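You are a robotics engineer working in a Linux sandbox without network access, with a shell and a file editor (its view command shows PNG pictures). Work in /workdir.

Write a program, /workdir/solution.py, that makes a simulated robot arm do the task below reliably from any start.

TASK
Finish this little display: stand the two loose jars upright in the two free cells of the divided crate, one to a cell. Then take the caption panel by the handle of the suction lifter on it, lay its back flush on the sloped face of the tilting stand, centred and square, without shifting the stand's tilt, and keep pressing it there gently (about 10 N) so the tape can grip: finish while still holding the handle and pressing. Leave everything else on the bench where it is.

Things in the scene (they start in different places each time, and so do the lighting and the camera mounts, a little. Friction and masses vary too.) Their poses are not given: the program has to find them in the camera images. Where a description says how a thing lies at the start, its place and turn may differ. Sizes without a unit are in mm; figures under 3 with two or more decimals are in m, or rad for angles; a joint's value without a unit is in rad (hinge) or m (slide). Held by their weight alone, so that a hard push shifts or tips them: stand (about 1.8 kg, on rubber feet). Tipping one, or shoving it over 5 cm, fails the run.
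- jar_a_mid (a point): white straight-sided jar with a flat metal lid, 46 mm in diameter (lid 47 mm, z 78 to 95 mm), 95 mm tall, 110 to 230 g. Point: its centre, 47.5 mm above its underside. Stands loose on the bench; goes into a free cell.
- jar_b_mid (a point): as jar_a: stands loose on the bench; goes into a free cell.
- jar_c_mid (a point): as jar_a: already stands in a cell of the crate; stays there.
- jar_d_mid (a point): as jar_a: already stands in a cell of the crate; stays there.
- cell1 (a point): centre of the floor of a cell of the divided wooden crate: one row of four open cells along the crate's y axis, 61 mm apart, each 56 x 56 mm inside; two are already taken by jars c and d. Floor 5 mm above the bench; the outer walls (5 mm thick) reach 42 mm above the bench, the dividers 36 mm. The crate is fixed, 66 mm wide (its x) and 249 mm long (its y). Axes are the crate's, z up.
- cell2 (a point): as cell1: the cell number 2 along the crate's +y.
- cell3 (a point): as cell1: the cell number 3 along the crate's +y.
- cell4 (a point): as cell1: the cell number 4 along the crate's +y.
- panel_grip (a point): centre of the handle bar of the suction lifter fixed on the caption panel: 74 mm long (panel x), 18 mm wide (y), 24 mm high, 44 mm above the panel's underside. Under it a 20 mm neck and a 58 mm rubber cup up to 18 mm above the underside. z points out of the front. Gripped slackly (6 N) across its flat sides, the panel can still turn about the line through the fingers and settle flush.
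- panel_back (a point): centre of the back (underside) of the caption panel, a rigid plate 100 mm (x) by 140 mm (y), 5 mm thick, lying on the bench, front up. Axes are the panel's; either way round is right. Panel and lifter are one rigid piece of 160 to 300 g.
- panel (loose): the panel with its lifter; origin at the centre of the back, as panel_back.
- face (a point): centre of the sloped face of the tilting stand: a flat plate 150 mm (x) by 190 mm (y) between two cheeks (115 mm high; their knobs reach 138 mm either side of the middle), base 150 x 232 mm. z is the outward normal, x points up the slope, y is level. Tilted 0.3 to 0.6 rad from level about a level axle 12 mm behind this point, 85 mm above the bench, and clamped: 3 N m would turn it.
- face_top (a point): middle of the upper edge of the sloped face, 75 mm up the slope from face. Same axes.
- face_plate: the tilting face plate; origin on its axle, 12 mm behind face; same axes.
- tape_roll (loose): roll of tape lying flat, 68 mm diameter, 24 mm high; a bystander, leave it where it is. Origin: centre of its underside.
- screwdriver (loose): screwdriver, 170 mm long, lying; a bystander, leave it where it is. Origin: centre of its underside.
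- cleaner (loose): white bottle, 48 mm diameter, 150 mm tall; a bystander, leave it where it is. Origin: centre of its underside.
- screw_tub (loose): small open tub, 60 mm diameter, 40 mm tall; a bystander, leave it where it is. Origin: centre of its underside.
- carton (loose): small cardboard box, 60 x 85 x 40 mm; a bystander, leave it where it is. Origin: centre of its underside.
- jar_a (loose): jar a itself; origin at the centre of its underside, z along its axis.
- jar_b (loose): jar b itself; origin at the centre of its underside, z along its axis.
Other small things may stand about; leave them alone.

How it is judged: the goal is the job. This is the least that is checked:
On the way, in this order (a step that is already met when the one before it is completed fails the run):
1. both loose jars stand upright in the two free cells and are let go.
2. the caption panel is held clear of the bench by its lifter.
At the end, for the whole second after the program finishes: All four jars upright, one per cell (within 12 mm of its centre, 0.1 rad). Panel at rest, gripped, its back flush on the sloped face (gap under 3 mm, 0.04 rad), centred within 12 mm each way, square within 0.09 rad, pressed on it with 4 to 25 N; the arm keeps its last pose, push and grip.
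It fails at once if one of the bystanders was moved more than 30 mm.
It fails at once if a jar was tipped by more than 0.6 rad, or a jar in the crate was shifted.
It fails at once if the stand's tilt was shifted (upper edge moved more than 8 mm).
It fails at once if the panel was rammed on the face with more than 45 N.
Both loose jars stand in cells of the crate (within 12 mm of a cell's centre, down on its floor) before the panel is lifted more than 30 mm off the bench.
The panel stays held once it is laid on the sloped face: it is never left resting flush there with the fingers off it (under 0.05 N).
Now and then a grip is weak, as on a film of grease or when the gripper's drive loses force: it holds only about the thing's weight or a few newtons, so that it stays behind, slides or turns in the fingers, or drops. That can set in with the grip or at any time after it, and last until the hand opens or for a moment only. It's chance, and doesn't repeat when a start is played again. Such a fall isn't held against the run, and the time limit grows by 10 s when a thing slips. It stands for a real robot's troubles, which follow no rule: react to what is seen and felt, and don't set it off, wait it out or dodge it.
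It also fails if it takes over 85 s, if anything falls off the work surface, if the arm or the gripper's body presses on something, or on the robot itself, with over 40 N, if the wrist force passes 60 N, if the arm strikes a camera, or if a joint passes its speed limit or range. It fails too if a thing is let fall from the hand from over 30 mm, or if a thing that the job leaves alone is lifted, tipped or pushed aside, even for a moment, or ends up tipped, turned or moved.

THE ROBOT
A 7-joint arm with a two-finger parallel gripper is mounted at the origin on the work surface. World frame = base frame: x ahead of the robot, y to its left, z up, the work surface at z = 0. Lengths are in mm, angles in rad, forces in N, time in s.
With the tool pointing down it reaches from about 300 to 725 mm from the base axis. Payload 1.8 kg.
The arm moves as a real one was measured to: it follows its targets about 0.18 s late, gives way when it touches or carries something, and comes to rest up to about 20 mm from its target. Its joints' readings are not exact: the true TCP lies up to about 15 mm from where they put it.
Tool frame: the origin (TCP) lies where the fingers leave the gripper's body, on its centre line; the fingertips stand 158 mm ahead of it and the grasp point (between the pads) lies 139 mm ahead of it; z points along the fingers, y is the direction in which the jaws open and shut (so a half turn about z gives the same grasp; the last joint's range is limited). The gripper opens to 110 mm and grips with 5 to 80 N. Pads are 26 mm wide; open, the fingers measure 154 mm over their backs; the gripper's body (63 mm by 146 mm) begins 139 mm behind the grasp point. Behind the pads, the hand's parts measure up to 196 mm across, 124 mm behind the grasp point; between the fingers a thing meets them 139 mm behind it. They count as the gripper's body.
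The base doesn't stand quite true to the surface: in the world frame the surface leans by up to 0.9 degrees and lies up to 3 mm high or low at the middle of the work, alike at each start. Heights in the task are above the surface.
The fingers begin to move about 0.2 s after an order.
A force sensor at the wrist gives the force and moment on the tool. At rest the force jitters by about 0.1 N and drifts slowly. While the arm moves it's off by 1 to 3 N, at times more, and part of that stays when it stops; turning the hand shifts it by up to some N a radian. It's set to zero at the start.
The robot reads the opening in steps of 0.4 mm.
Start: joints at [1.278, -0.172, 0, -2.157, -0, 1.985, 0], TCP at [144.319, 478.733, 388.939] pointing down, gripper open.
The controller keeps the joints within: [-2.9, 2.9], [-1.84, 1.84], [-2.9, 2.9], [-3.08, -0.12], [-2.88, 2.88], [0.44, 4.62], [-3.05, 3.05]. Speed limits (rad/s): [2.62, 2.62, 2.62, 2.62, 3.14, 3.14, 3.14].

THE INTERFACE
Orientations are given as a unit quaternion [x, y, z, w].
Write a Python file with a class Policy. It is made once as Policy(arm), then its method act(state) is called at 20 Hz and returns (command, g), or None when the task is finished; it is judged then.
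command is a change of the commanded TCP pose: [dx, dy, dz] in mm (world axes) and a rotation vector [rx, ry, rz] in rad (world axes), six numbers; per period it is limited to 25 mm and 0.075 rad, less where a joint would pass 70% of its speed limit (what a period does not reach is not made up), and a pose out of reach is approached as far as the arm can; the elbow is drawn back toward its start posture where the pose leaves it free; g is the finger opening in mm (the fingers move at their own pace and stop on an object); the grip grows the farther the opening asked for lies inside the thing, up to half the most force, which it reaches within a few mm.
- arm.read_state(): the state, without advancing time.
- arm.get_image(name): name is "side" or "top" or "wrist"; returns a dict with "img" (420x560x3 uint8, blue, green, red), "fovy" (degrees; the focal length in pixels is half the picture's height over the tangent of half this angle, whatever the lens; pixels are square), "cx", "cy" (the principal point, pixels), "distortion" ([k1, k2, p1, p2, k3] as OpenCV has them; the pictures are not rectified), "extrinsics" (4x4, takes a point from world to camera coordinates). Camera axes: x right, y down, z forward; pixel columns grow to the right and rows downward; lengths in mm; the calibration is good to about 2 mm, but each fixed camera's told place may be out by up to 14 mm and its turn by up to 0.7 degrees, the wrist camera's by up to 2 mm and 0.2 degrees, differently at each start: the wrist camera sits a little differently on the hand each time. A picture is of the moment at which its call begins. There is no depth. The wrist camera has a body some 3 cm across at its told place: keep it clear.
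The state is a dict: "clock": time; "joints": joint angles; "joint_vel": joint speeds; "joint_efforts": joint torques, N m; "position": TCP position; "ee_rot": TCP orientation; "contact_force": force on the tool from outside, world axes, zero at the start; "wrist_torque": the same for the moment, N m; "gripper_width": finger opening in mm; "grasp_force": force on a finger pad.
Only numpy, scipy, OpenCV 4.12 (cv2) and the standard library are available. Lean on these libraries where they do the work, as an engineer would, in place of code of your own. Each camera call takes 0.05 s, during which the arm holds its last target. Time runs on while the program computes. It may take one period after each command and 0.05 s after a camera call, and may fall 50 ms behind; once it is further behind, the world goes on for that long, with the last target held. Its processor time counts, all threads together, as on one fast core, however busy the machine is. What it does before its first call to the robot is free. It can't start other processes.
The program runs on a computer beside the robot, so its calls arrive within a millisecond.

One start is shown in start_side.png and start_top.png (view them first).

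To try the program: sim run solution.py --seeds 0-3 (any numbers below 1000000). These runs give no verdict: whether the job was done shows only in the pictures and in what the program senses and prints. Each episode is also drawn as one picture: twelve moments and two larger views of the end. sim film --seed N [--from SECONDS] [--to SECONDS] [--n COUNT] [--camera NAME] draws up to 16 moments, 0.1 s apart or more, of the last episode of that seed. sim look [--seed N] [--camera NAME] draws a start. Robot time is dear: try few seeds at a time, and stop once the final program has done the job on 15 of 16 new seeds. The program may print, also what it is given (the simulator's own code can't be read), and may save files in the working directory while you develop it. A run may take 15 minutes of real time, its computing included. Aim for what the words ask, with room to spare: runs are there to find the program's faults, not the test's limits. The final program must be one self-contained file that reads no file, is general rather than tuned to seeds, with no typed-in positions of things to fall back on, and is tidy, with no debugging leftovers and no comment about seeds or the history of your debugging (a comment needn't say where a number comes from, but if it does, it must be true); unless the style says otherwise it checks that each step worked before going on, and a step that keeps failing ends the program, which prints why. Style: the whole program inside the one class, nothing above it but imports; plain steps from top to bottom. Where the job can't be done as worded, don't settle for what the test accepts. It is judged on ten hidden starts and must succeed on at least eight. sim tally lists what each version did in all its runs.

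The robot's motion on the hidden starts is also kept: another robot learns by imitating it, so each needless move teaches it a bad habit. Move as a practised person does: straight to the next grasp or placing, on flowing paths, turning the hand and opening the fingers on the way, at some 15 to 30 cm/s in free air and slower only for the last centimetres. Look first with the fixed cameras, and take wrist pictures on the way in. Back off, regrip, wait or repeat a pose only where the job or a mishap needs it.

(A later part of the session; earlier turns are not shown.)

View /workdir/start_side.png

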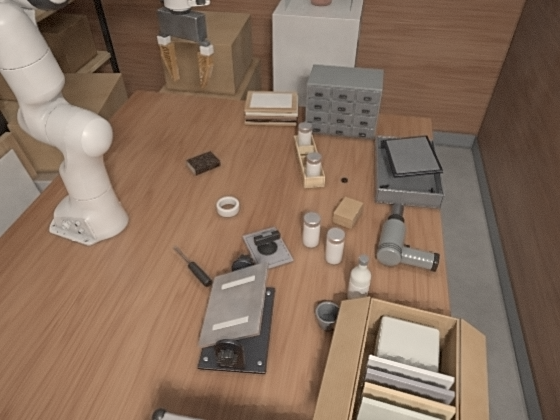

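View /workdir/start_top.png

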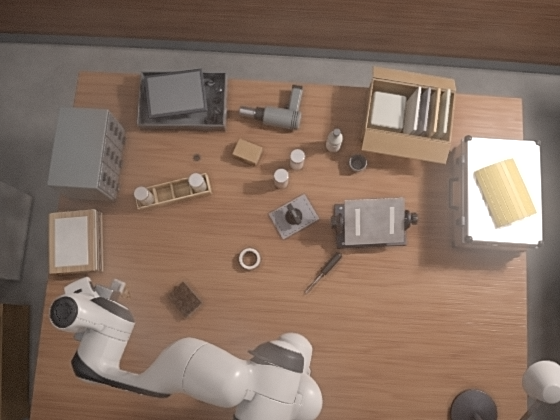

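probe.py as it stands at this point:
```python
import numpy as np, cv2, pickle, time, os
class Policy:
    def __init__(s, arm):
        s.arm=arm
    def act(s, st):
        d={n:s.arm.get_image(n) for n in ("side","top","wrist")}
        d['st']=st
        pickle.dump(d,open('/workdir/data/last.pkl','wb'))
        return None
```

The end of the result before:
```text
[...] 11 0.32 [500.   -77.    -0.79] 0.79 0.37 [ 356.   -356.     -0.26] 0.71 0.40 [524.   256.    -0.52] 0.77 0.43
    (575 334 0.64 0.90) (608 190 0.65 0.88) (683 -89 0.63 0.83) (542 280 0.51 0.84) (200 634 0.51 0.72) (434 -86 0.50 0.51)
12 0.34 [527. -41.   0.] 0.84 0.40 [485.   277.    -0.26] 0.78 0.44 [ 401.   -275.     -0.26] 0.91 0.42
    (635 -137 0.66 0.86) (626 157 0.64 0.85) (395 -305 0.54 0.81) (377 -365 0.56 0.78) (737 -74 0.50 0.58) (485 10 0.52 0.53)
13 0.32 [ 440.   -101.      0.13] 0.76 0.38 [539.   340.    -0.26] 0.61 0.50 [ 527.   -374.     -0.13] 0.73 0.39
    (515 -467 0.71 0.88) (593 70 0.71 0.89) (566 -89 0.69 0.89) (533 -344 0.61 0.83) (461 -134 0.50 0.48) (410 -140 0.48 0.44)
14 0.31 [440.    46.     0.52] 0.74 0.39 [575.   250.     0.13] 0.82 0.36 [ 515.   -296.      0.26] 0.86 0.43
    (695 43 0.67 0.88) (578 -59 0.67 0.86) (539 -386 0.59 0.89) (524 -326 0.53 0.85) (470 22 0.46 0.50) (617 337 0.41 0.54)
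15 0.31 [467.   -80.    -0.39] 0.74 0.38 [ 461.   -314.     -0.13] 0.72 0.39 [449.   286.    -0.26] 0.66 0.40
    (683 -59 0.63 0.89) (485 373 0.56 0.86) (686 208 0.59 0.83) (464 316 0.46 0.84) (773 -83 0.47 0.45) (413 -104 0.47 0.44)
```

```bash
cd /workdir; cat > probe.py <<'E'
import numpy as np, cv2, pickle
from scipy.spatial.transform import Rotation as Rot
class Policy:
    def __init__(s, arm):
        s.arm=arm; s.g=s.run(); s.log=[]; s.pics=[]
    def act(s, st):
        s.st=st
        return next(s.g,None)
    def down(s,yaw,pitch=0): return Rot.from_euler('z',yaw)*Rot.from_euler('y',-pitch)*Rot.from_euler('x',np.pi)
    def go(s,p,R,T,hold,g):
        p0,R0=s.p,s.R;n=int(T*20);rv=(R*R0.inv()).as_rotvec()
        for k in range(1,n+int(hold*20)+1):
            u=min(1,k/n);u=u*u*(3-2*u)
            q=p0+(np.array(p)-p0)*u;Q=Rot.from_rotvec(rv*u)*R0
            d=np.r_[q-Q.apply([0,0,139])-s.p+s.R.apply([0,0,139]),(Q*s.R.inv()).as_rotvec()]
            s.p,s.R=q,Q
            s.log.append((s.st,q,Q.as_quat()))
            yield d,g
            if k==int(n*.75) or k==n+int(hold*20):
                c=s.arm.get_image('wrist');c['st']=s.st;c['st2']=s.arm.read_state();s.pics.append(c)
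    def run(s):
        s.R=Rot.from_quat(s.st['ee_rot']);s.p=s.st['position']+s.R.apply([0,0,139])
        yield from s.go([590,208,190],s.down(.3),2.2,.8,80)
        yield from s.go([590,208,140],s.down(.3),.6,.8,80)
        yield from s.go([434,440,200],s.down(1.57),1.5,.8,46)
        yield from s.go([434,440,140],s.down(1.57),.6,.8,46)
        yield from s.go([434,255,140],s.down(1.57),1,.8,46)
        for d in ([3,0,0],[6,0,0],[6,3,0],[6,6,0],[6,6,3],[0,0,0]):
            yield from s.go(np.array([434,255,140])+d,s.down(1.57),.1,.5,46)
        yield from s.go([491,-23,160],s.down(-.39),1.8,.8,60)
        yield from s.go([491,-23,100],s.down(-.39),.6,.8,60)
        yield from s.go([491,-23,230],s.down(-.39),.8,0,18)
        yield from s.go([480,-330,230],s.down(.13,.45),1.6,.8,18)
        yield from s.go([500,-328,180],s.down(.13,.45),.6,.8,18)
        pickle.dump((s.log,s.pics),open('/workdir/data/fly.pkl','wb'))
E
sim run probe.py --seeds 0; cat > pl.py <<'E'
import pickle,numpy as np,cv2
from scipy.spatial.transform import Rotation as Rot
np.set_printoptions(precision=2,suppress=True,linewidth=200)
log,pics=pickle.load(open('data/fly.pkl','rb'))
for st,q,Q in log[::3]:
    R=Rot.from_quat(st['ee_rot']);p=st['position']+R.apply([0,0,139])
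    print('%.2f'%st['clock'],q.round(0),(p-q).round(1),(1000*(R*Rot.from_quat(Q).inv()).as_rotvec()).round(0),st['contact_force'],st['wrist_torque'],'%.1f'%st['gripper_width'])
for c in pics[:4]:
    for k in('st','st2'):
        T=np.eye(4);T[:3,:3]=Rot.from_quat(c[k]['ee_rot']).as_matrix();T[:3,3]=c[k]['position']
        print(k,np.linalg.inv(c['extrinsics']@T)[:3].ravel())
sel=[pics[i]['img'] for i in (0,1,3,4,5,7,9,22,23,25,28,29)]
cv2.imwrite('pics/a.png',np.vstack([np.hstack(sel[r*3:r*3+3]) for r in range(4)]))
E
python3 pl.py; python3 -c "import matplotlib"
```

View /workdir/pics/a.png

```text
seed 0: ran (25.06 s, 0.06 s of it while the program computed)
  peaks (forces smoothed over 0.04 s; joint_speed as a share of its limit): {'wrist_N': 1.71, 'joint_speed': 0.46}
seed 0 drawn, picture: /workdir/pics/film_19_0.png
1 run
0.00 [145. 478. 245.] [-0.7  0.4  0.1] [-0.  0.  1.] [0. 0. 0.] [-0.   -0.   -0.01] 110.4
0.15 [155. 472. 244.] [-10.4   6.3   1.3] [-0.  0. 23.] [-0.09  0.09  0.02] [-0.    0.01  0.01] 110.4
0.30 [174. 460. 242.] [-27.6  17.4   3.6] [-0.  1. 61.] [-1.42  0.3   0.5 ] [ 0.06  0.13 -0.  ] 88.1
0.45 [203. 443. 238.] [-42.6  28.3   5. ] [-4.  6. 93.] [-0.78  0.7   0.67] [0.08 0.11 0.01] 80.5
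0.60 [238. 421. 234.] [-52.5  35.6   4.9] [-12.  13. 114.] [-1.2   0.35 -0.12] [ 0.07  0.07 -0.  ] 80.1
0.75 [278. 397. 229.] [-58.2  40.4   5.2] [-15.  15. 128.] [-1.51 -0.73  0.46] [ 0.07 -0.02  0.  ] 80.1
0.90 [322. 371. 223.] [-62.4  42.8   6.3] [-14.  15. 138.] [ 0.21 -0.83 -0.5 ] [ 0.04 -0.08 -0.  ] 80.1
1.05 [367. 343. 218.] [-66.2  42.4   8.4] [ -9.  13. 141.] [ 1.67 -0.03  0.1 ] [ 0.01 -0.08  0.01] 80.1
1.20 [412. 316. 212.] [-69.8  39.8  10.7] [ -1.  10. 140.] [ 3.32  0.37 -0.11] [-0.02 -0.11 -0.  ] 80.1
1.35 [456. 289. 207.] [-72.4  34.6   9.5] [  4.   7. 137.] [ 1.74 -0.27 -1.96] [-0.08 -0.09 -0.01] 80.1
1.50 [496. 265. 202.] [-70.   28.4   8.9] [ -2.   1. 131.] [ 3.48 -0.66 -0.13] [-0.09 -0.14 -0.02] 80.1
1.65 [531. 244. 197.] [-64.5  23.3   8.6] [ -6.  -2. 117.] [ 3.79 -1.4   0.97] [-0.11 -0.13 -0.02] 80.1
1.85 [560. 226. 194.] [-47.2  13.8   5.3] [-8. -4. 83.] [ 4.56 -3.25 -0.67] [-0.16 -0.17 -0.01] 80.1
2.00 [580. 214. 191.] [-40.8  13.5   3.5] [-7. -8. 73.] [ 3.67 -2.57  0.01] [-0.07 -0.1  -0.03] 80.1
2.15 [589. 208. 190.] [-24.8   6.2   1.4] [ -6. -15.  45.] [ 3.67 -2.39 -0.39] [-0.11 -0.17 -0.03] 80.1
2.30 [590. 208. 190.] [-6.  -4.4 -1.7] [ -8. -22.  13.] [ 4.63 -2.9   0.51] [-0.2  -0.2  -0.04] 80.1
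2.45 [590. 208. 190.] [ 2.4 -7.7 -4.1] [-10. -24.   4.] [ 4.35 -3.18 -0.26] [-0.15 -0.15 -0.03] 80.1
2.60 [590. 208. 190.] [ 3.  -4.5 -4.5] [ -7. -24.   8.] [ 3.71 -3.29  0.03] [-0.09 -0.08 -0.04] 80.1
2.75 [590. 208. 190.] [ 2.6 -1.7 -4.2] [ -3. -22.  11.] [ 3.86 -2.77 -0.23] [-0.11 -0.06 -0.04] 80.1
2.90 [590. 208. 190.] [ 2.7 -0.8 -4.2] [  1. -21.  11.] [ 4.   -3.24  0.05] [-0.13 -0.07 -0.05] 80.1
3.05 [590. 208. 189.] [ 2.7 -0.5 -3.5] [  4. -20.  11.] [ 4.09 -3.2   0.05] [-0.12 -0.11 -0.06] 80.1
3.25 [590. 208. 177.] [2.6 0.1 8.1] [  7. -18.  11.] [ 4.12 -3.33  0.03] [-0.14 -0.1  -0.03] 80.1
3.40 [590. 208. 159.] [ 1.9  0.7 24.4] [  9. -15.  12.] [ 3.5  -3.3   1.11] [-0.12 -0.12 -0.02] 80.1
3.55 [590. 208. 144.] [-0.5 -0.1 29.4] [ 5. -1. 12.] [ 3.94 -3.53  0.01] [-0.14 -0.1  -0.03] 80.1
3.75 [590. 208. 140.] [-1.1 -1.1 10.2] [-1.  7. 11.] [ 3.76 -2.97 -0.92] [-0.11 -0.14 -0.01] 80.1
3.90 [590. 208. 140.] [-1.2 -1.  -0.5] [-3. 10. 12.] [ 3.98 -3.25 -1.34] [-0.1  -0.15 -0.03] 80.1
4.05 [590. 208. 140.] [-1.2 -0.4 -2.5] [-1. 12. 12.] [ 3.75 -2.77  0.29] [-0.1  -0.16 -0.05] 80.1
4.20 [590. 208. 140.] [-1.1  0.1 -2.7] [ 2. 12. 12.] [ 3.87 -2.87  0.23] [-0.1  -0.16 -0.04] 80.1
4.35 [590. 208. 140.] [-1.1  0.2 -2.9] [ 3. 13. 13.] [ 3.87 -3.   -0.2 ] [-0.13 -0.16 -0.04] 80.1
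4.50 [590. 208. 140.] [-1.1  0.3 -3.1] [ 4. 13. 14.] [ 3.94 -2.95 -0.16] [-0.11 -0.17 -0.05] 80.1
4.70 [586. 214. 142.] [ 3.3 -6.2 -5. ] [  4.  13. -21.] [ 3.77 -3.05 -0.08] [-0.13 -0.18 -0.03] 80.1
4.85 [574. 232. 146.] [ 14.4 -22.   -9.8] [   1.   13. -110.] [ 4.27 -4.36 -0.39] [-0.23 -0.19 -0.02] 71.1
5.00 [556. 258. 153.] [ 27.7 -35.8 -15.4] [  -1.   11. -204.] [ 4.85 -4.39 -0.51] [-0.24 -0.21 -0.04] 47.2
5.15 [535. 290. 161.] [ 38.9 -42.6 -18.8] [   5.    7. -266.] [ 1.91 -3.53 -1.65] [-0.18 -0.19 -0.03] 46.1
5.30 [512. 324. 170.] [ 45.3 -44.6 -20. ] [  13.    3. -300.] [ 4.26 -2.79 -0.66] [-0.17 -0.17 -0.01] 46.1
5.45 [489. 358. 179.] [ 45.9 -42.  -19.6] [  21.   -0. -310.] [ 1.82 -1.    0.5 ] [-0.1  -0.09 -0.02] 46.1
5.60 [468. 390. 187.] [ 40.7 -37.1 -18.2] [  24.    2. -295.] [1.21 0.45 1.12] [-0.04 -0.04 -0.01] 46.1
5.80 [450. 416. 194.] [ 22.9 -21.5 -14.9] [  25.    4. -203.] [-0.12  0.87  0.87] [0.04 0.14 0.02] 46.1
5.95 [438. 434. 198.] [ 17.  -18.9 -14.2] [  24.    4. -180.] [0.42 0.43 0.9 ] [-0.05  0.04  0.  ] 46.1
6.10 [434. 440. 200.] [  8.6  -9.8 -10.2] [  24.    4. -108.] [-0.98  1.03  0.66] [-0.06  0.05  0.  ] 46.1
6.25 [434. 440. 200.] [-0.4  1.8 -5.2] [ 25.   3. -43.] [-2.7   0.71  0.7 ] [-0.    0.14  0.01] 46.1
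6.40 [434. 440. 200.] [-2.8  5.2 -3.7] [ 26.   2. -22.] [-1.76  0.53  0.25] [-0.06  0.1   0.03] 46.1
6.55 [434. 440. 200.] [-2.   4.2 -3.7] [ 25.   2. -18.] [-1.94 -0.06  0.17] [-0.1   0.06  0.  ] 46.1
6.70 [434. 440. 200.] [-0.8  3.  -3.8] [ 24.   1. -18.] [-1.19  0.35  0.33] [-0.12  0.02 -0.01] 46.1
6.85 [434. 440. 200.] [-0.4  2.5 -4. ] [ 23.   0. -17.] [-1.56  0.37  0.2 ] [-0.1   0.06  0.01] 46.1
7.05 [434. 440. 196.] [-0.5  2.5  0.4] [ 22.  -1. -17.] [-1.81  0.31  0.16] [-0.1   0.06  0.  ] 46.1
7.20 [434. 440. 177.] [-0.4  2.4 18.2] [ 21.  -1. -17.] [-1.85  0.55  0.52] [-0.08  0.06 -0.  ] 46.1
7.35 [434. 440. 156.] [-1.3  1.2 34.5] [ 14.   5. -17.] [-1.04  0.11  1.76] [-0.06  0.03  0.  ] 46.1
7.55 [434. 440. 141.] [-2.5  0.1 23.9] [  6.  14. -17.] [-0.84  0.61 -0.34] [-0.05 -0.01 -0.  ] 46.1
7.70 [434. 440. 140.] [-3.2 -0.2  5.9] [  2.  20. -17.] [-1.65  0.63 -1.35] [-0.05 -0.   -0.03] 46.1
7.85 [434. 440. 140.] [-3.3 -0.3 -2.8] [ -1.  23. -17.] [-1.29  0.24 -0.44] [-0.08 -0.    0.01] 46.1
8.00 [434. 440. 140.] [-2.9 -0.2 -3.2] [ -1.  22. -17.] [-1.68  0.1   0.27] [-0.05 -0.    0.  ] 46.1
8.15 [434. 440. 140.] [-2.7 -0.2 -3.2] [ -2.  20. -16.] [-1.61  0.22  0.25] [-0.04 -0.01 -0.01] 46.1
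8.30 [434. 440. 140.] [-2.5 -0.4 -3.2] [ -2.  20. -16.] [-1.48  0.14  0.28] [-0.05  0.01 -0.01] 46.1
8.45 [434. 439. 140.] [-2.3  0.8 -3.3] [ -3.  19. -16.] [-1.75  0.18  0.39] [-0.04  0.02 -0.  ] 46.1
8.65 [434. 421. 140.] [-2.  18.3 -3.3] [ -4.  18. -15.] [-1.86  0.02  0.1 ] [-0.03  0.05  0.  ] 46.1
8.80 [434. 388. 140.] [ 0.7 46.5 -4.2] [ -6.  17. -12.] [-1.37  1.76 -0.04] [ 0.15  0.04 -0.  ] 46.1
8.95 [434. 348. 140.] [ 5.2 66.5 -6.8] [-12.  13.  -8.] [-3.33  0.59 -0.7 ] [0.15 0.04 0.  ] 46.1
9.10 [434. 307. 140.] [ 9.7 69.9 -7.9] [-19.  12.  -6.] [-2.3   0.46 -0.39] [ 0.06  0.   -0.  ] 46.1
9.25 [434. 274. 140.] [12.6 57.7 -6.5] [-22.  14.  -7.] [-1.15 -0.22  0.06] [-0.04 -0.02 -0.01] 46.1
9.45 [434. 256. 140.] [10.6 25.5 -3.5] [-22.  16. -11.] [-1.22 -0.86  0.89] [-0.16 -0.02  0.  ] 46.1
9.60 [434. 255. 140.] [ 6.3  6.9 -2.4] [-20.  17. -11.] [-0.79 -1.35  1.06] [-0.15  0.04  0.01] 46.1
9.75 [434. 255. 140.] [ 2.9 -1.7 -2.3] [-18.  17. -11.] [-1.67 -0.89 -0.03] [-0.13  0.03  0.  ] 46.1
9.90 [434. 255. 140.] [ 1.8 -2.3 -2.4] [-17.  17. -11.] [-1.76  0.32  0.07] [-0.    0.02  0.02] 46.1
10.05 [434. 255. 140.] [ 1.8 -2.3 -2.6] [-17.  16. -11.] [-1.65  0.07  0.25] [-0.03  0.01 -0.01] 46.1
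10.20 [434. 255. 140.] [ 1.8 -2.3 -2.6] [-17.  16. -11.] [-1.58  0.06  0.23] [-0.02  0.01  0.  ] 46.1
10.35 [436. 255. 140.] [ 0.2 -2.1 -2.6] [-17.  16. -11.] [-1.54 -0.12  0.17] [-0.03  0.02 -0.  ] 46.1
10.60 [437. 255. 140.] [-1.3 -1.7 -2.5] [-17.  16. -10.] [-1.48  0.21  0.27] [-0.02  0.04  0.01] 46.1
10.75 [437. 255. 140.] [-0.7 -2.1 -2.4] [-16.  15. -10.] [-1.68  0.04  0.4 ] [-0.02  0.02 -0.  ] 46.1
10.90 [437. 255. 140.] [-0.4 -2.5 -2.4] [-16.  15. -10.] [-1.53  0.23  0.28] [-0.03  0.03 -0.  ] 46.1
11.05 [438. 255. 140.] [-1.9 -2.5 -2.4] [-16.  15. -10.] [-1.55  0.3   0.15] [-0.01  0.03 -0.02] 46.1
11.30 [440. 255. 140.] [-3.2 -2.5 -2.4] [-16.  14. -10.] [-2.01  0.14  0.15] [-0.03  0.03  0.  ] 46.1
11.45 [440. 255. 140.] [-2.5 -3.2 -2.3] [-15.  14. -10.] [-1.76  0.1  -0.24] [-0.01  0.02 -0.  ] 46.1
11.60 [440. 255. 140.] [-2.2 -3.7 -2.3] [-15.  13. -10.] [-1.76  0.28 -0.05] [-0.03  0.04 -0.  ] 46.1
11.75 [440. 256. 140.] [-2.2 -5.1 -2.3] [-15.  13. -10.] [-1.6   0.14 -0.01] [-0.04  0.04  0.02] 46.1
12.00 [440. 258. 140.] [-2.4 -6.  -2.3] [-15.  13.  -9.] [-1.4  -0.03 -0.29] [-0.05  0.01  0.  ] 46.1
12.15 [440. 258. 140.] [-3.  -4.6 -2.2] [-15.  13.  -6.] [-1.29  0.18 -0.14] [-0.02  0.03  0.  ] 46.1
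12.30 [440. 258. 140.] [-3.4 -4.  -2.2] [-15.  13.  -5.] [-1.84  0.44 -0.12] [0.   0.04 0.  ] 46.1
12.45 [440. 260. 140.] [-3.3 -5.6 -2.2] [-15.  13.  -5.] [-1.88  0.33  0.02] [-0.02  0.03  0.  ] 46.1
12.70 [440. 261. 140.] [-3.3 -6.8 -2.2] [-14.  12.  -5.] [-1.56 -0.02 -0.01] [-0.03  0.02 -0.  ] 46.1
12.85 [440. 261. 140.] [-4.  -5.4 -2.2] [-14.  12.  -3.] [-1.67  0.34  0.09] [-0.01  0.04 -0.01] 46.1
13.00 [440. 261. 140.] [-4.3 -4.7 -2.1] [-13.  12.  -1.] [-1.46  0.02  0.12] [-0.01  0.03 -0.  ] 46.1
13.15 [440. 261. 142.] [-4.3 -4.8 -3.6] [-13.  12.  -2.] [-1.35 -0.    0.11] [-0.02  0.02  0.02] 46.1
13.40 [440. 261. 143.] [-4.2 -5.  -5.1] [-14.  12.  -2.] [-1.68 -0.06  0.08] [-0.04  0.03 -0.  ] 46.1
13.55 [440. 261. 143.] [-3.9 -4.8 -4.8] [-13.  12.  -2.] [-1.77  0.25  0.12] [-0.02  0.05  0.01] 46.1
13.70 [440. 261. 143.] [-3.6 -4.6 -4.6] [-13.  11.  -2.] [-1.62 -0.03  0.05] [-0.04  0.03  0.01] 46.1
13.85 [437. 258. 142.] [-0.6 -1.6 -3.1] [-13.  11.  -2.] [-1.6  -0.02  0.05] [-0.03  0.04 -0.01] 46.1
14.10 [434. 255. 140.] [ 2.6  1.1 -1.6] [-13.  11.  -3.] [-1.82  0.26  0.31] [-0.02  0.04  0.  ] 46.1
14.25 [434. 255. 140.] [ 2.5 -0.3 -2.2] [-14.  12.  -5.] [-1.63  0.07  0.01] [-0.04  0.02  0.03] 46.1
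14.40 [434. 255. 140.] [ 2.3 -1.1 -2.7] [-14.  13.  -6.] [-1.59 -0.1  -0.03] [-0.03  0.03  0.02] 46.1
14.55 [434. 254. 140.] [ 2.  -0.4 -2.8] [-14.  14.  -1.] [-1.71  0.07  0.07] [-0.03  0.03  0.01] 46.1
14.75 [436. 245. 141.] [ 0.2  8.5 -3.5] [-14.  14.  61.] [-1.84  0.21  0.03] [-0.01  0.03 -0.  ] 46.1
14.90 [440. 228. 142.] [-2.4 23.3 -5.1] [-11.  17. 171.] [-2.22  0.64 -0.32] [0.07 0.06 0.01] 57.8
15.05 [445. 203. 144.] [-4.  36.5 -7.2] [-10.  19. 261.] [-1.85  0.37  0.69] [0.06 0.02 0.02] 59.7
15.20 [451. 172. 146.] [-4.7 45.9 -8.4] [ -8.  20. 327.] [-0.1   0.45 -0.37] [ 0.05 -0.02 -0.01] 60.1
15.35 [458. 139. 148.] [-4.7 51.3 -8.4] [ -4.  19. 369.] [ 1.24 -0.44 -1.24] [ 0.02 -0.07  0.  ] 60.1
15.50 [465. 104. 151.] [-4.5 53.7 -8. ] [  1.  16. 395.] [ 2.1  -0.9   0.97] [-0.04 -0.1  -0.  ] 60.1
15.65 [472.  70. 153.] [-4.1 53.6 -7.6] [  6.  11. 410.] [ 3.81 -3.07 -0.43] [-0.07 -0.11 -0.02] 60.1
15.80 [478.  39. 156.] [-2.9 50.1 -7.1] [  8.   5. 406.] [ 4.08 -1.78  0.26] [-0.12 -0.12 -0.02] 60.1
15.95 [484.  12. 157.] [-2.7 43.4 -7.4] [  7.   1. 373.] [ 4.28 -3.27 -0.25] [-0.19 -0.17 -0.05] 60.1
16.15 [488.  -8. 159.] [-4.  28.3 -8.6] [  6.   1. 284.] [ 5.1  -5.11 -0.94] [-0.27 -0.14 -0.06] 60.1
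16.30 [490. -21. 160.] [-4.2 23.  -7.8] [  7.  -3. 225.] [ 4.52 -6.39 -0.33] [-0.22 -0.15 -0.05] 60.1
16.45 [491. -23. 160.] [-1.5 10.2 -5.1] [  6. -10. 132.] [ 3.53 -7.21  0.26] [-0.3  -0.19 -0.07] 60.1
16.60 [491. -23. 160.] [ 0.2  1.5 -3.3] [  6. -14.  79.] [ 4.04 -7.05  0.22] [-0.32 -0.15 -0.07] 60.1
16.75 [491. -23. 160.] [ 0.4  0.1 -3.1] [  6. -14.  66.] [ 3.93 -6.29 -0.02] [-0.26 -0.13 -0.08] 60.1
16.90 [491. -23. 160.] [ 0.4  0.8 -3. ] [  6. -14.  63.] [ 4.49 -6.35  0.02] [-0.23 -0.16 -0.07] 60.1
17.05 [491. -23. 160.] [ 0.5  1.  -3. ] [  5. -14.  63.] [ 4.32 -6.59  0.04] [-0.23 -0.13 -0.07] 60.1
17.20 [491. -23. 160.] [ 0.5  0.7 -2.9] [  4. -14.  63.] [ 4.29 -6.62 -0.03] [-0.24 -0.14 -0.07] 60.1
17.40 [491. -23. 151.] [0.5 0.3 6.5] [  3. -14.  63.] [ 4.11 -6.65 -0.06] [-0.23 -0.14 -0.06] 60.1
17.55 [491. -23. 130.] [-0.   0.1 25.8] [  2. -11.  62.] [ 4.17 -6.21  0.02] [-0.23 -0.16 -0.06] 60.1
17.70 [491. -23. 109.] [-1.2 -0.6 37.1] [ 0. -2. 62.] [ 3.27 -6.32  1.09] [-0.21 -0.15 -0.04] 60.1
17.90 [491. -23. 100.] [-1.2 -1.8 19. ] [-5.  4. 62.] [ 4.36 -5.66 -1.03] [-0.22 -0.16 -0.08] 60.1
18.05 [491. -23. 100.] [-2.  -2.4  3. ] [-8. 12. 62.] [ 3.96 -6.4  -0.66] [-0.17 -0.21 -0.04] 60.1
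18.20 [491. -23. 100.] [-2.1 -2.7 -2.6] [-9. 16. 62.] [ 4.07 -6.72 -1.04] [-0.21 -0.2  -0.06] 60.1
18.35 [491. -23. 100.] [-1.9 -2.8 -2.6] [-9. 15. 62.] [ 4.29 -6.67 -0.3 ] [-0.21 -0.22 -0.07] 60.1
18.50 [491. -23. 100.] [-1.8 -2.8 -2.6] [-9. 15. 62.] [ 4.16 -6.76 -0.14] [-0.22 -0.2  -0.07] 60.1
18.65 [491. -23. 100.] [-1.8 -2.8 -2.6] [-9. 15. 62.] [ 4.22 -6.62 -0.23] [-0.21 -0.2  -0.04] 60.1
18.85 [491. -23. 106.] [-1.8 -2.8 -8.2] [-9. 15. 62.] [ 4.21 -6.69 -0.12] [-0.22 -0.23 -0.06] 60.1
19.00 [491. -23. 130.] [ -1.7  -2.8 -32.6] [-9. 14. 62.] [ 3.98 -6.97 -0.7 ] [-0.23 -0.17 -0.07] 60.1
19.15 [491. -23. 165.] [  2.   -2.7 -60. ] [-9.  3. 62.] [ 3.72 -7.2  -1.34] [-0.2  -0.21 -0.06] 23.4
19.30 [491. -23. 200.] [  4.6  -2.2 -69.7] [-7.  3. 62.] [ 3.14 -6.51 -1.2 ] [-0.22 -0.17 -0.05] 18.1
19.50 [491. -23. 224.] [  6.8  -1.5 -41.7] [-4. -4. 62.] [ 4.64 -6.19  1.17] [-0.21 -0.17 -0.05] 18.1
19.65 [491. -24. 230.] [  6.6  -0.3 -17.7] [ -2. -14.  61.] [ 4.12 -5.69  1.44] [-0.21 -0.12 -0.08] 18.1
19.85 [491. -36. 230.] [ 6.3 12.  -2.3] [ 0. -1. 40.] [ 3.88 -6.41  0.66] [-0.19 -0.09 -0.07] 18.1
20.00 [490. -61. 230.] [ 7.  32.9 -2.2] [ 4. 34. -5.] [ 4.44 -5.32 -0.27] [-0.09 -0.11 -0.07] 18.1
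20.15 [488. -94. 230.] [ 8.  51.9 -2.4] [  9.  79. -38.] [ 4.69 -5.8   0.77] [-0.   -0.1  -0.08] 18.1
20.30 [ 487. -134.  230.] [11.7 60.8 -3.1] [ 11. 101. -59.] [ 5.01 -4.53  0.48] [-0.09 -0.07 -0.07] 18.1
20.45 [ 486. -176.  230.] [12.4 61.5 -3.3] [  9. 111. -72.] [ 3.85 -4.57  0.34] [-0.14  0.07 -0.09] 18.1
20.60 [ 484. -219.  230.] [ 9.6 57.2 -2.8] [ -3. 114. -75.] [ 5.65 -5.78  0.81] [-0.21  0.22 -0.11] 18.1
20.75 [ 483. -259.  230.] [ 5.9 53.5 -2.3] [ -5. 109. -69.] [ 2.71 -5.26  0.01] [-0.18  0.39 -0.11] 18.1
20.90 [ 481. -292.  230.] [ 1.8 48.6 -1.1] [ -1.  94. -55.] [ 4.   -5.22  0.45] [-0.22  0.58 -0.11] 18.1
21.10 [ 480. -317.  230.] [-6.2 34.5 -1.3] [  1.  61. -27.] [ 4.17 -4.83  2.13] [-0.3   0.8  -0.15] 18.1
21.25 [ 480. -329.  230.] [-7.1 30.  -1.8] [ 4. 39. -3.] [ 4.71 -3.93  2.58] [-0.2   0.83 -0.1 ] 18.1
21.40 [ 480. -330.  230.] [-7.  13.  -1.9] [-3. 12. 24.] [ 3.63 -3.92  2.11] [-0.36  0.89 -0.16] 18.1
21.55 [ 480. -330.  230.] [-6.7  2.6 -3.2] [-11.   6.  30.] [ 3.13 -4.15  2.39] [-0.34  0.87 -0.17] 18.1
21.70 [ 480. -330.  230.] [-4.9  1.9 -4. ] [-13.   7.  32.] [ 3.71 -4.04  2.24] [-0.26  0.88 -0.11] 18.1
21.85 [ 480. -330.  230.] [-3.3  3.5 -3.7] [-13.   7.  33.] [ 4.37 -3.55  2.85] [-0.21  0.84 -0.1 ] 18.1
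22.00 [ 480. -330.  230.] [-3.   3.4 -3.1] [-15.   6.  33.] [ 3.69 -3.61  2.75] [-0.23  0.85 -0.12] 18.1
22.15 [ 480. -330.  229.] [-3.6  2.7 -1.8] [-16.   4.  32.] [ 3.72 -3.72  2.39] [-0.23  0.87 -0.13] 18.1
22.35 [ 485. -329.  217.] [-8.3  1.9 10. ] [-16.   4.  31.] [ 3.61 -3.55  2.63] [-0.23  0.87 -0.11] 18.1
22.50 [ 492. -329.  199.] [-13.8   3.5  25.1] [-9.  1. 35.] [ 3.21 -3.86  3.49] [-0.24  0.87 -0.1 ] 18.1
22.65 [ 499. -328.  184.] [-13.9   5.1  29.3] [-3. -2. 38.] [ 2.83 -3.9   3.49] [-0.25  0.87 -0.12] 18.1
22.85 [ 500. -328.  180.] [-7.2  6.2  9.1] [-4.  6. 39.] [ 4.59 -3.42  1.63] [-0.26  0.88 -0.12] 18.1
23.00 [ 500. -328.  180.] [-5.   6.7 -3.8] [-5. 14. 40.] [ 3.4  -3.94  1.85] [-0.26  0.85 -0.12] 18.1
23.15 [ 500. -328.  180.] [-5.1  6.3 -7. ] [-4. 18. 39.] [ 3.79 -3.58  2.18] [-0.22  0.87 -0.1 ] 18.1
23.30 [ 500. -328.  180.] [-4.8  4.4 -5.5] [-7. 16. 37.] [ 3.73 -3.73  2.77] [-0.27  0.83 -0.11] 18.1
23.45 [ 500. -328.  180.] [-4.6  3.6 -4.7] [-8. 14. 36.] [ 3.68 -3.76  2.49] [-0.26  0.87 -0.12] 18.1
23.60 [ 500. -328.  180.] [-4.4  3.7 -4.6] [-8. 14. 36.] [ 3.96 -3.75  2.4 ] [-0.25  0.85 -0.11] 18.1
st [ -0.    -0.97  -0.24  79.11   1.    -0.     0.    24.24  -0.    -0.24   0.97 -62.86]
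st2 [  0.03  -0.97  -0.24  72.51   1.     0.03   0.01   8.91  -0.    -0.24   0.97 -64.5 ]
st [ -0.    -0.97  -0.24  79.11   1.    -0.     0.    24.24  -0.    -0.24   0.97 -62.86]
st2 [ -0.    -0.97  -0.24  79.05   1.    -0.     0.    24.18  -0.    -0.24   0.97 -62.98]
st [ -0.    -0.97  -0.24  79.11   1.    -0.     0.    24.24  -0.    -0.24   0.97 -62.87]
st2 [ -0.    -0.97  -0.24  78.88   1.    -0.     0.    24.17  -0.    -0.24   0.97 -68.59]
st [ -0.    -0.97  -0.24  79.11   1.    -0.     0.    24.25  -0.    -0.24   0.97 -62.86]
st2 [ -0.    -0.97  -0.24  79.09   1.    -0.     0.    24.25  -0.    -0.24   0.97 -62.94]
Traceback (most recent call last):
  File "<string>", line 1, in <module>
    import matplotlib
ModuleNotFoundError: No module named 'matplotlib'
```

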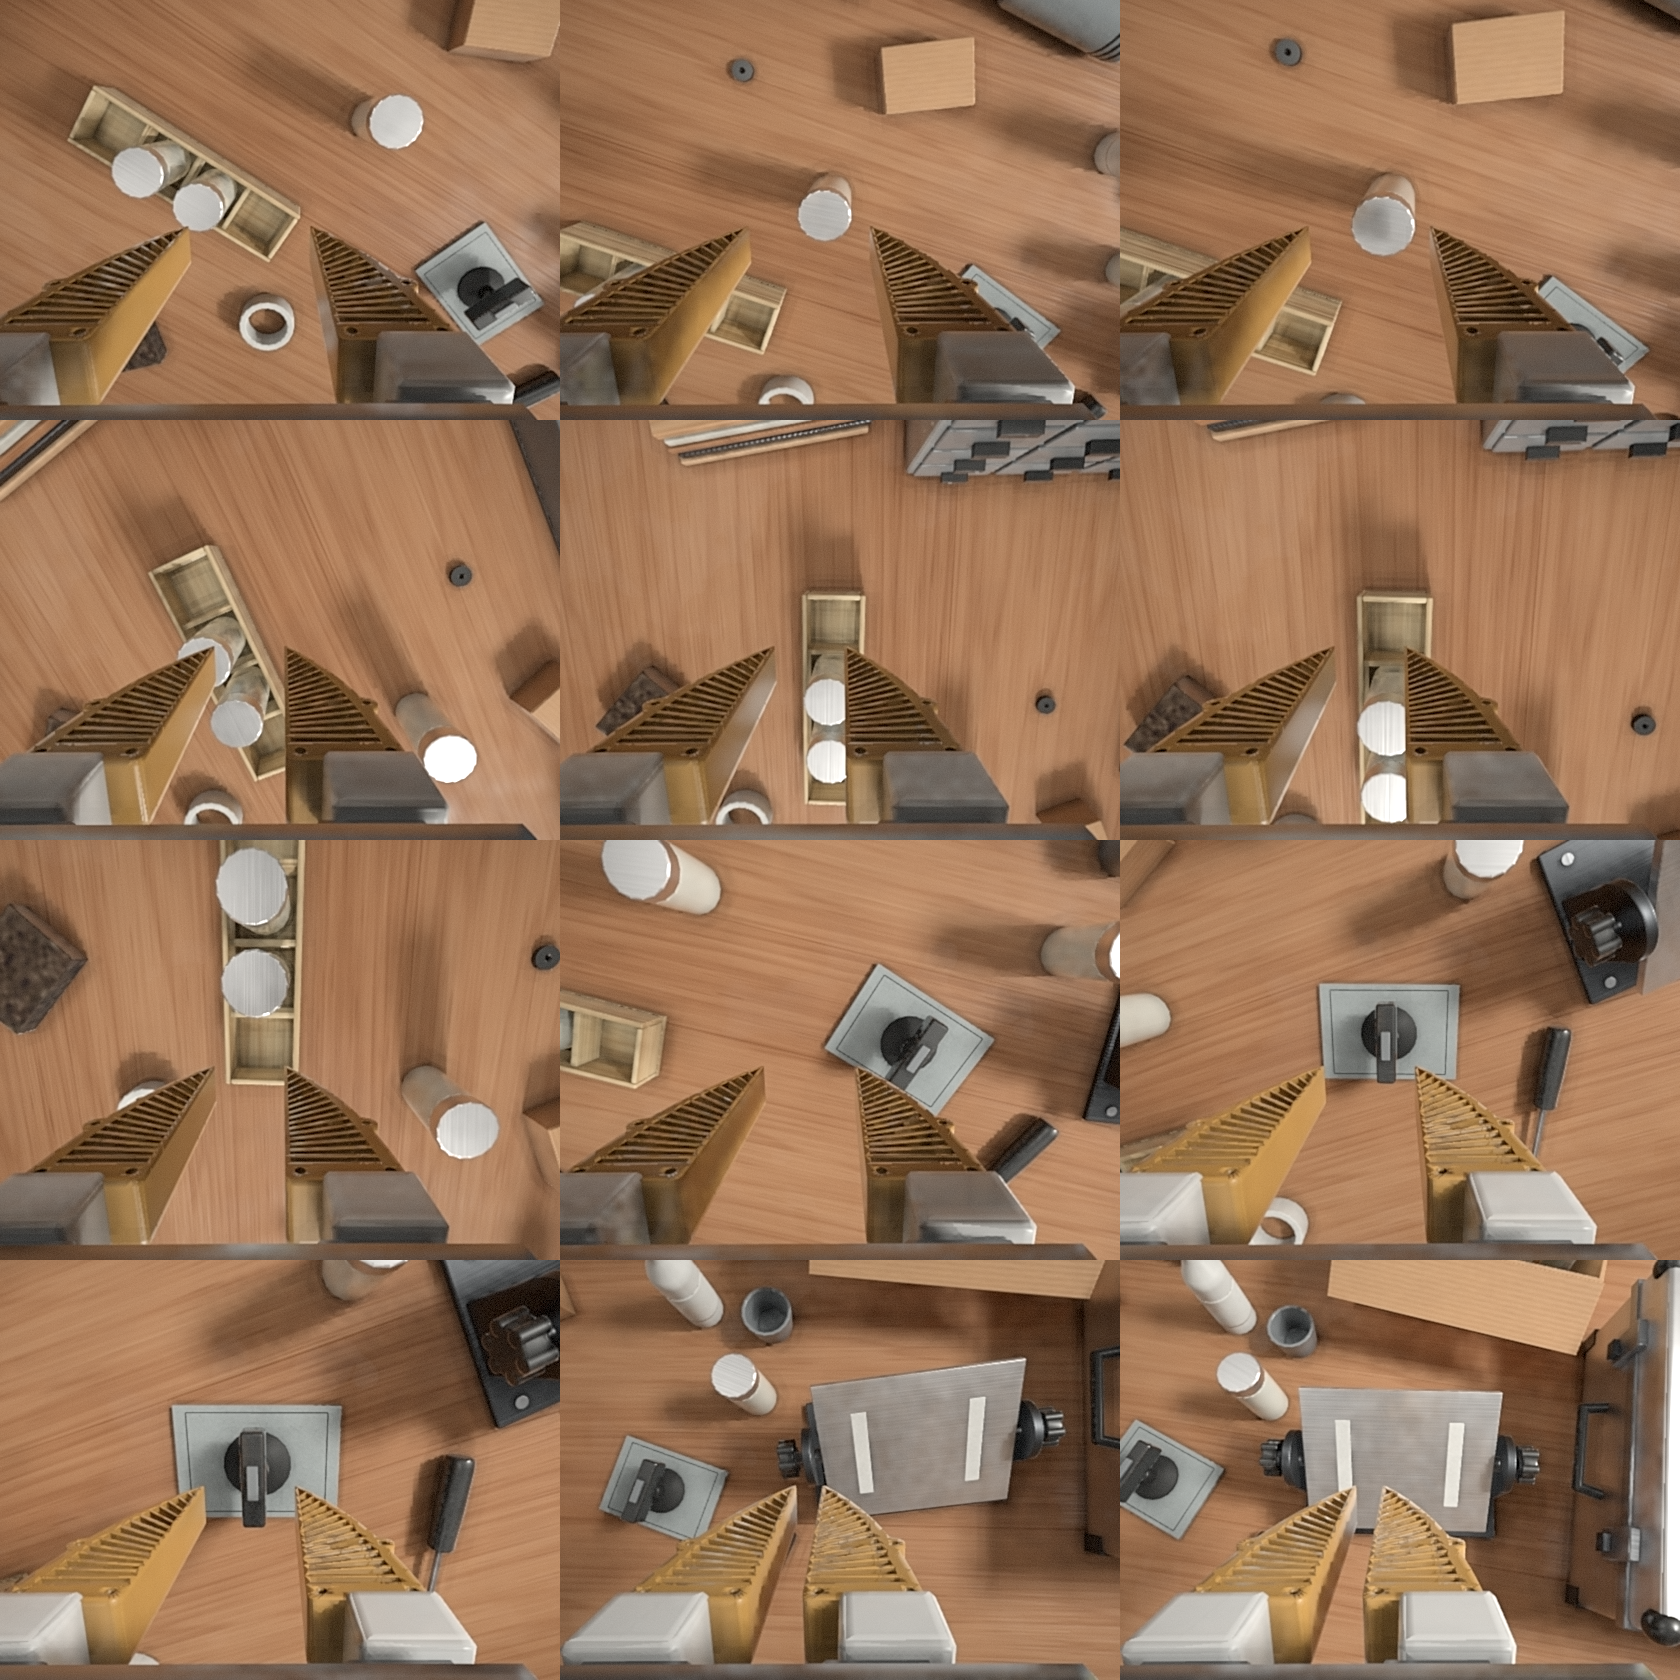

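```bash
cd /workdir; cat > pl2.py <<'E'
import pickle,numpy as np,cv2
from scipy.spatial.transform import Rotation as Rot
log,pics=pickle.load(open('data/fly.pkl','rb'))
def z(i,x,y,w):return cv2.resize(pics[i]['img'][y:y+w,x:x+w],(600,600),interpolation=cv2.INTER_CUBIC)
cv2.imwrite('pics/a.png',np.vstack([np.hstack([z(3,205,160,120),z(7,215,150,130),z(9,190,100,160)]),np.hstack([z(25,160,120,200),z(29,130,80,280),z(0,60,70,250)])]))
t=np.array([l[0]['clock'] for l in log]);q=np.array([l[1] for l in log])
p=np.array([l[0]['position']+Rot.from_quat(l[0]['ee_rot']).apply([0,0,139]) for l in log])
T=np.arange(0,t[-1],.005);Q=q[np.searchsorted(t,T+1e-6)-1]
from scipy.signal import lfilter
for d in (.04,.08,.11,.14,.16,.18):
  print(d,end=': ')
  for tau in (.01,.03,.05,.08,.11,.14):
    a=np.exp(-.005/tau);F=lfilter([1-a],[1,-a],Q-Q[0],axis=0)+Q[0]
    e=np.array([np.interp(t-d,T,F[:,k]) for k in range(3)]).T-p
    print('%.2f'%np.sqrt(((e-e.mean(0))**2).sum(1).mean()),end=' ')
  print()
E
python3 pl2.py
```

View /workdir/pics/a.png

```text
0.04: 23.37 20.17 17.62 14.11 11.04 8.72 
0.08: 18.18 15.49 13.07 9.94 7.72 7.12 
0.11: 12.80 11.36 9.53 7.36 6.79 8.13 
0.14: 11.63 9.03 7.41 6.60 7.88 10.40 
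0.16: 7.96 7.10 6.52 7.28 9.55 12.47 
0.18: 7.70 6.59 6.66 8.48 11.30 14.45
```

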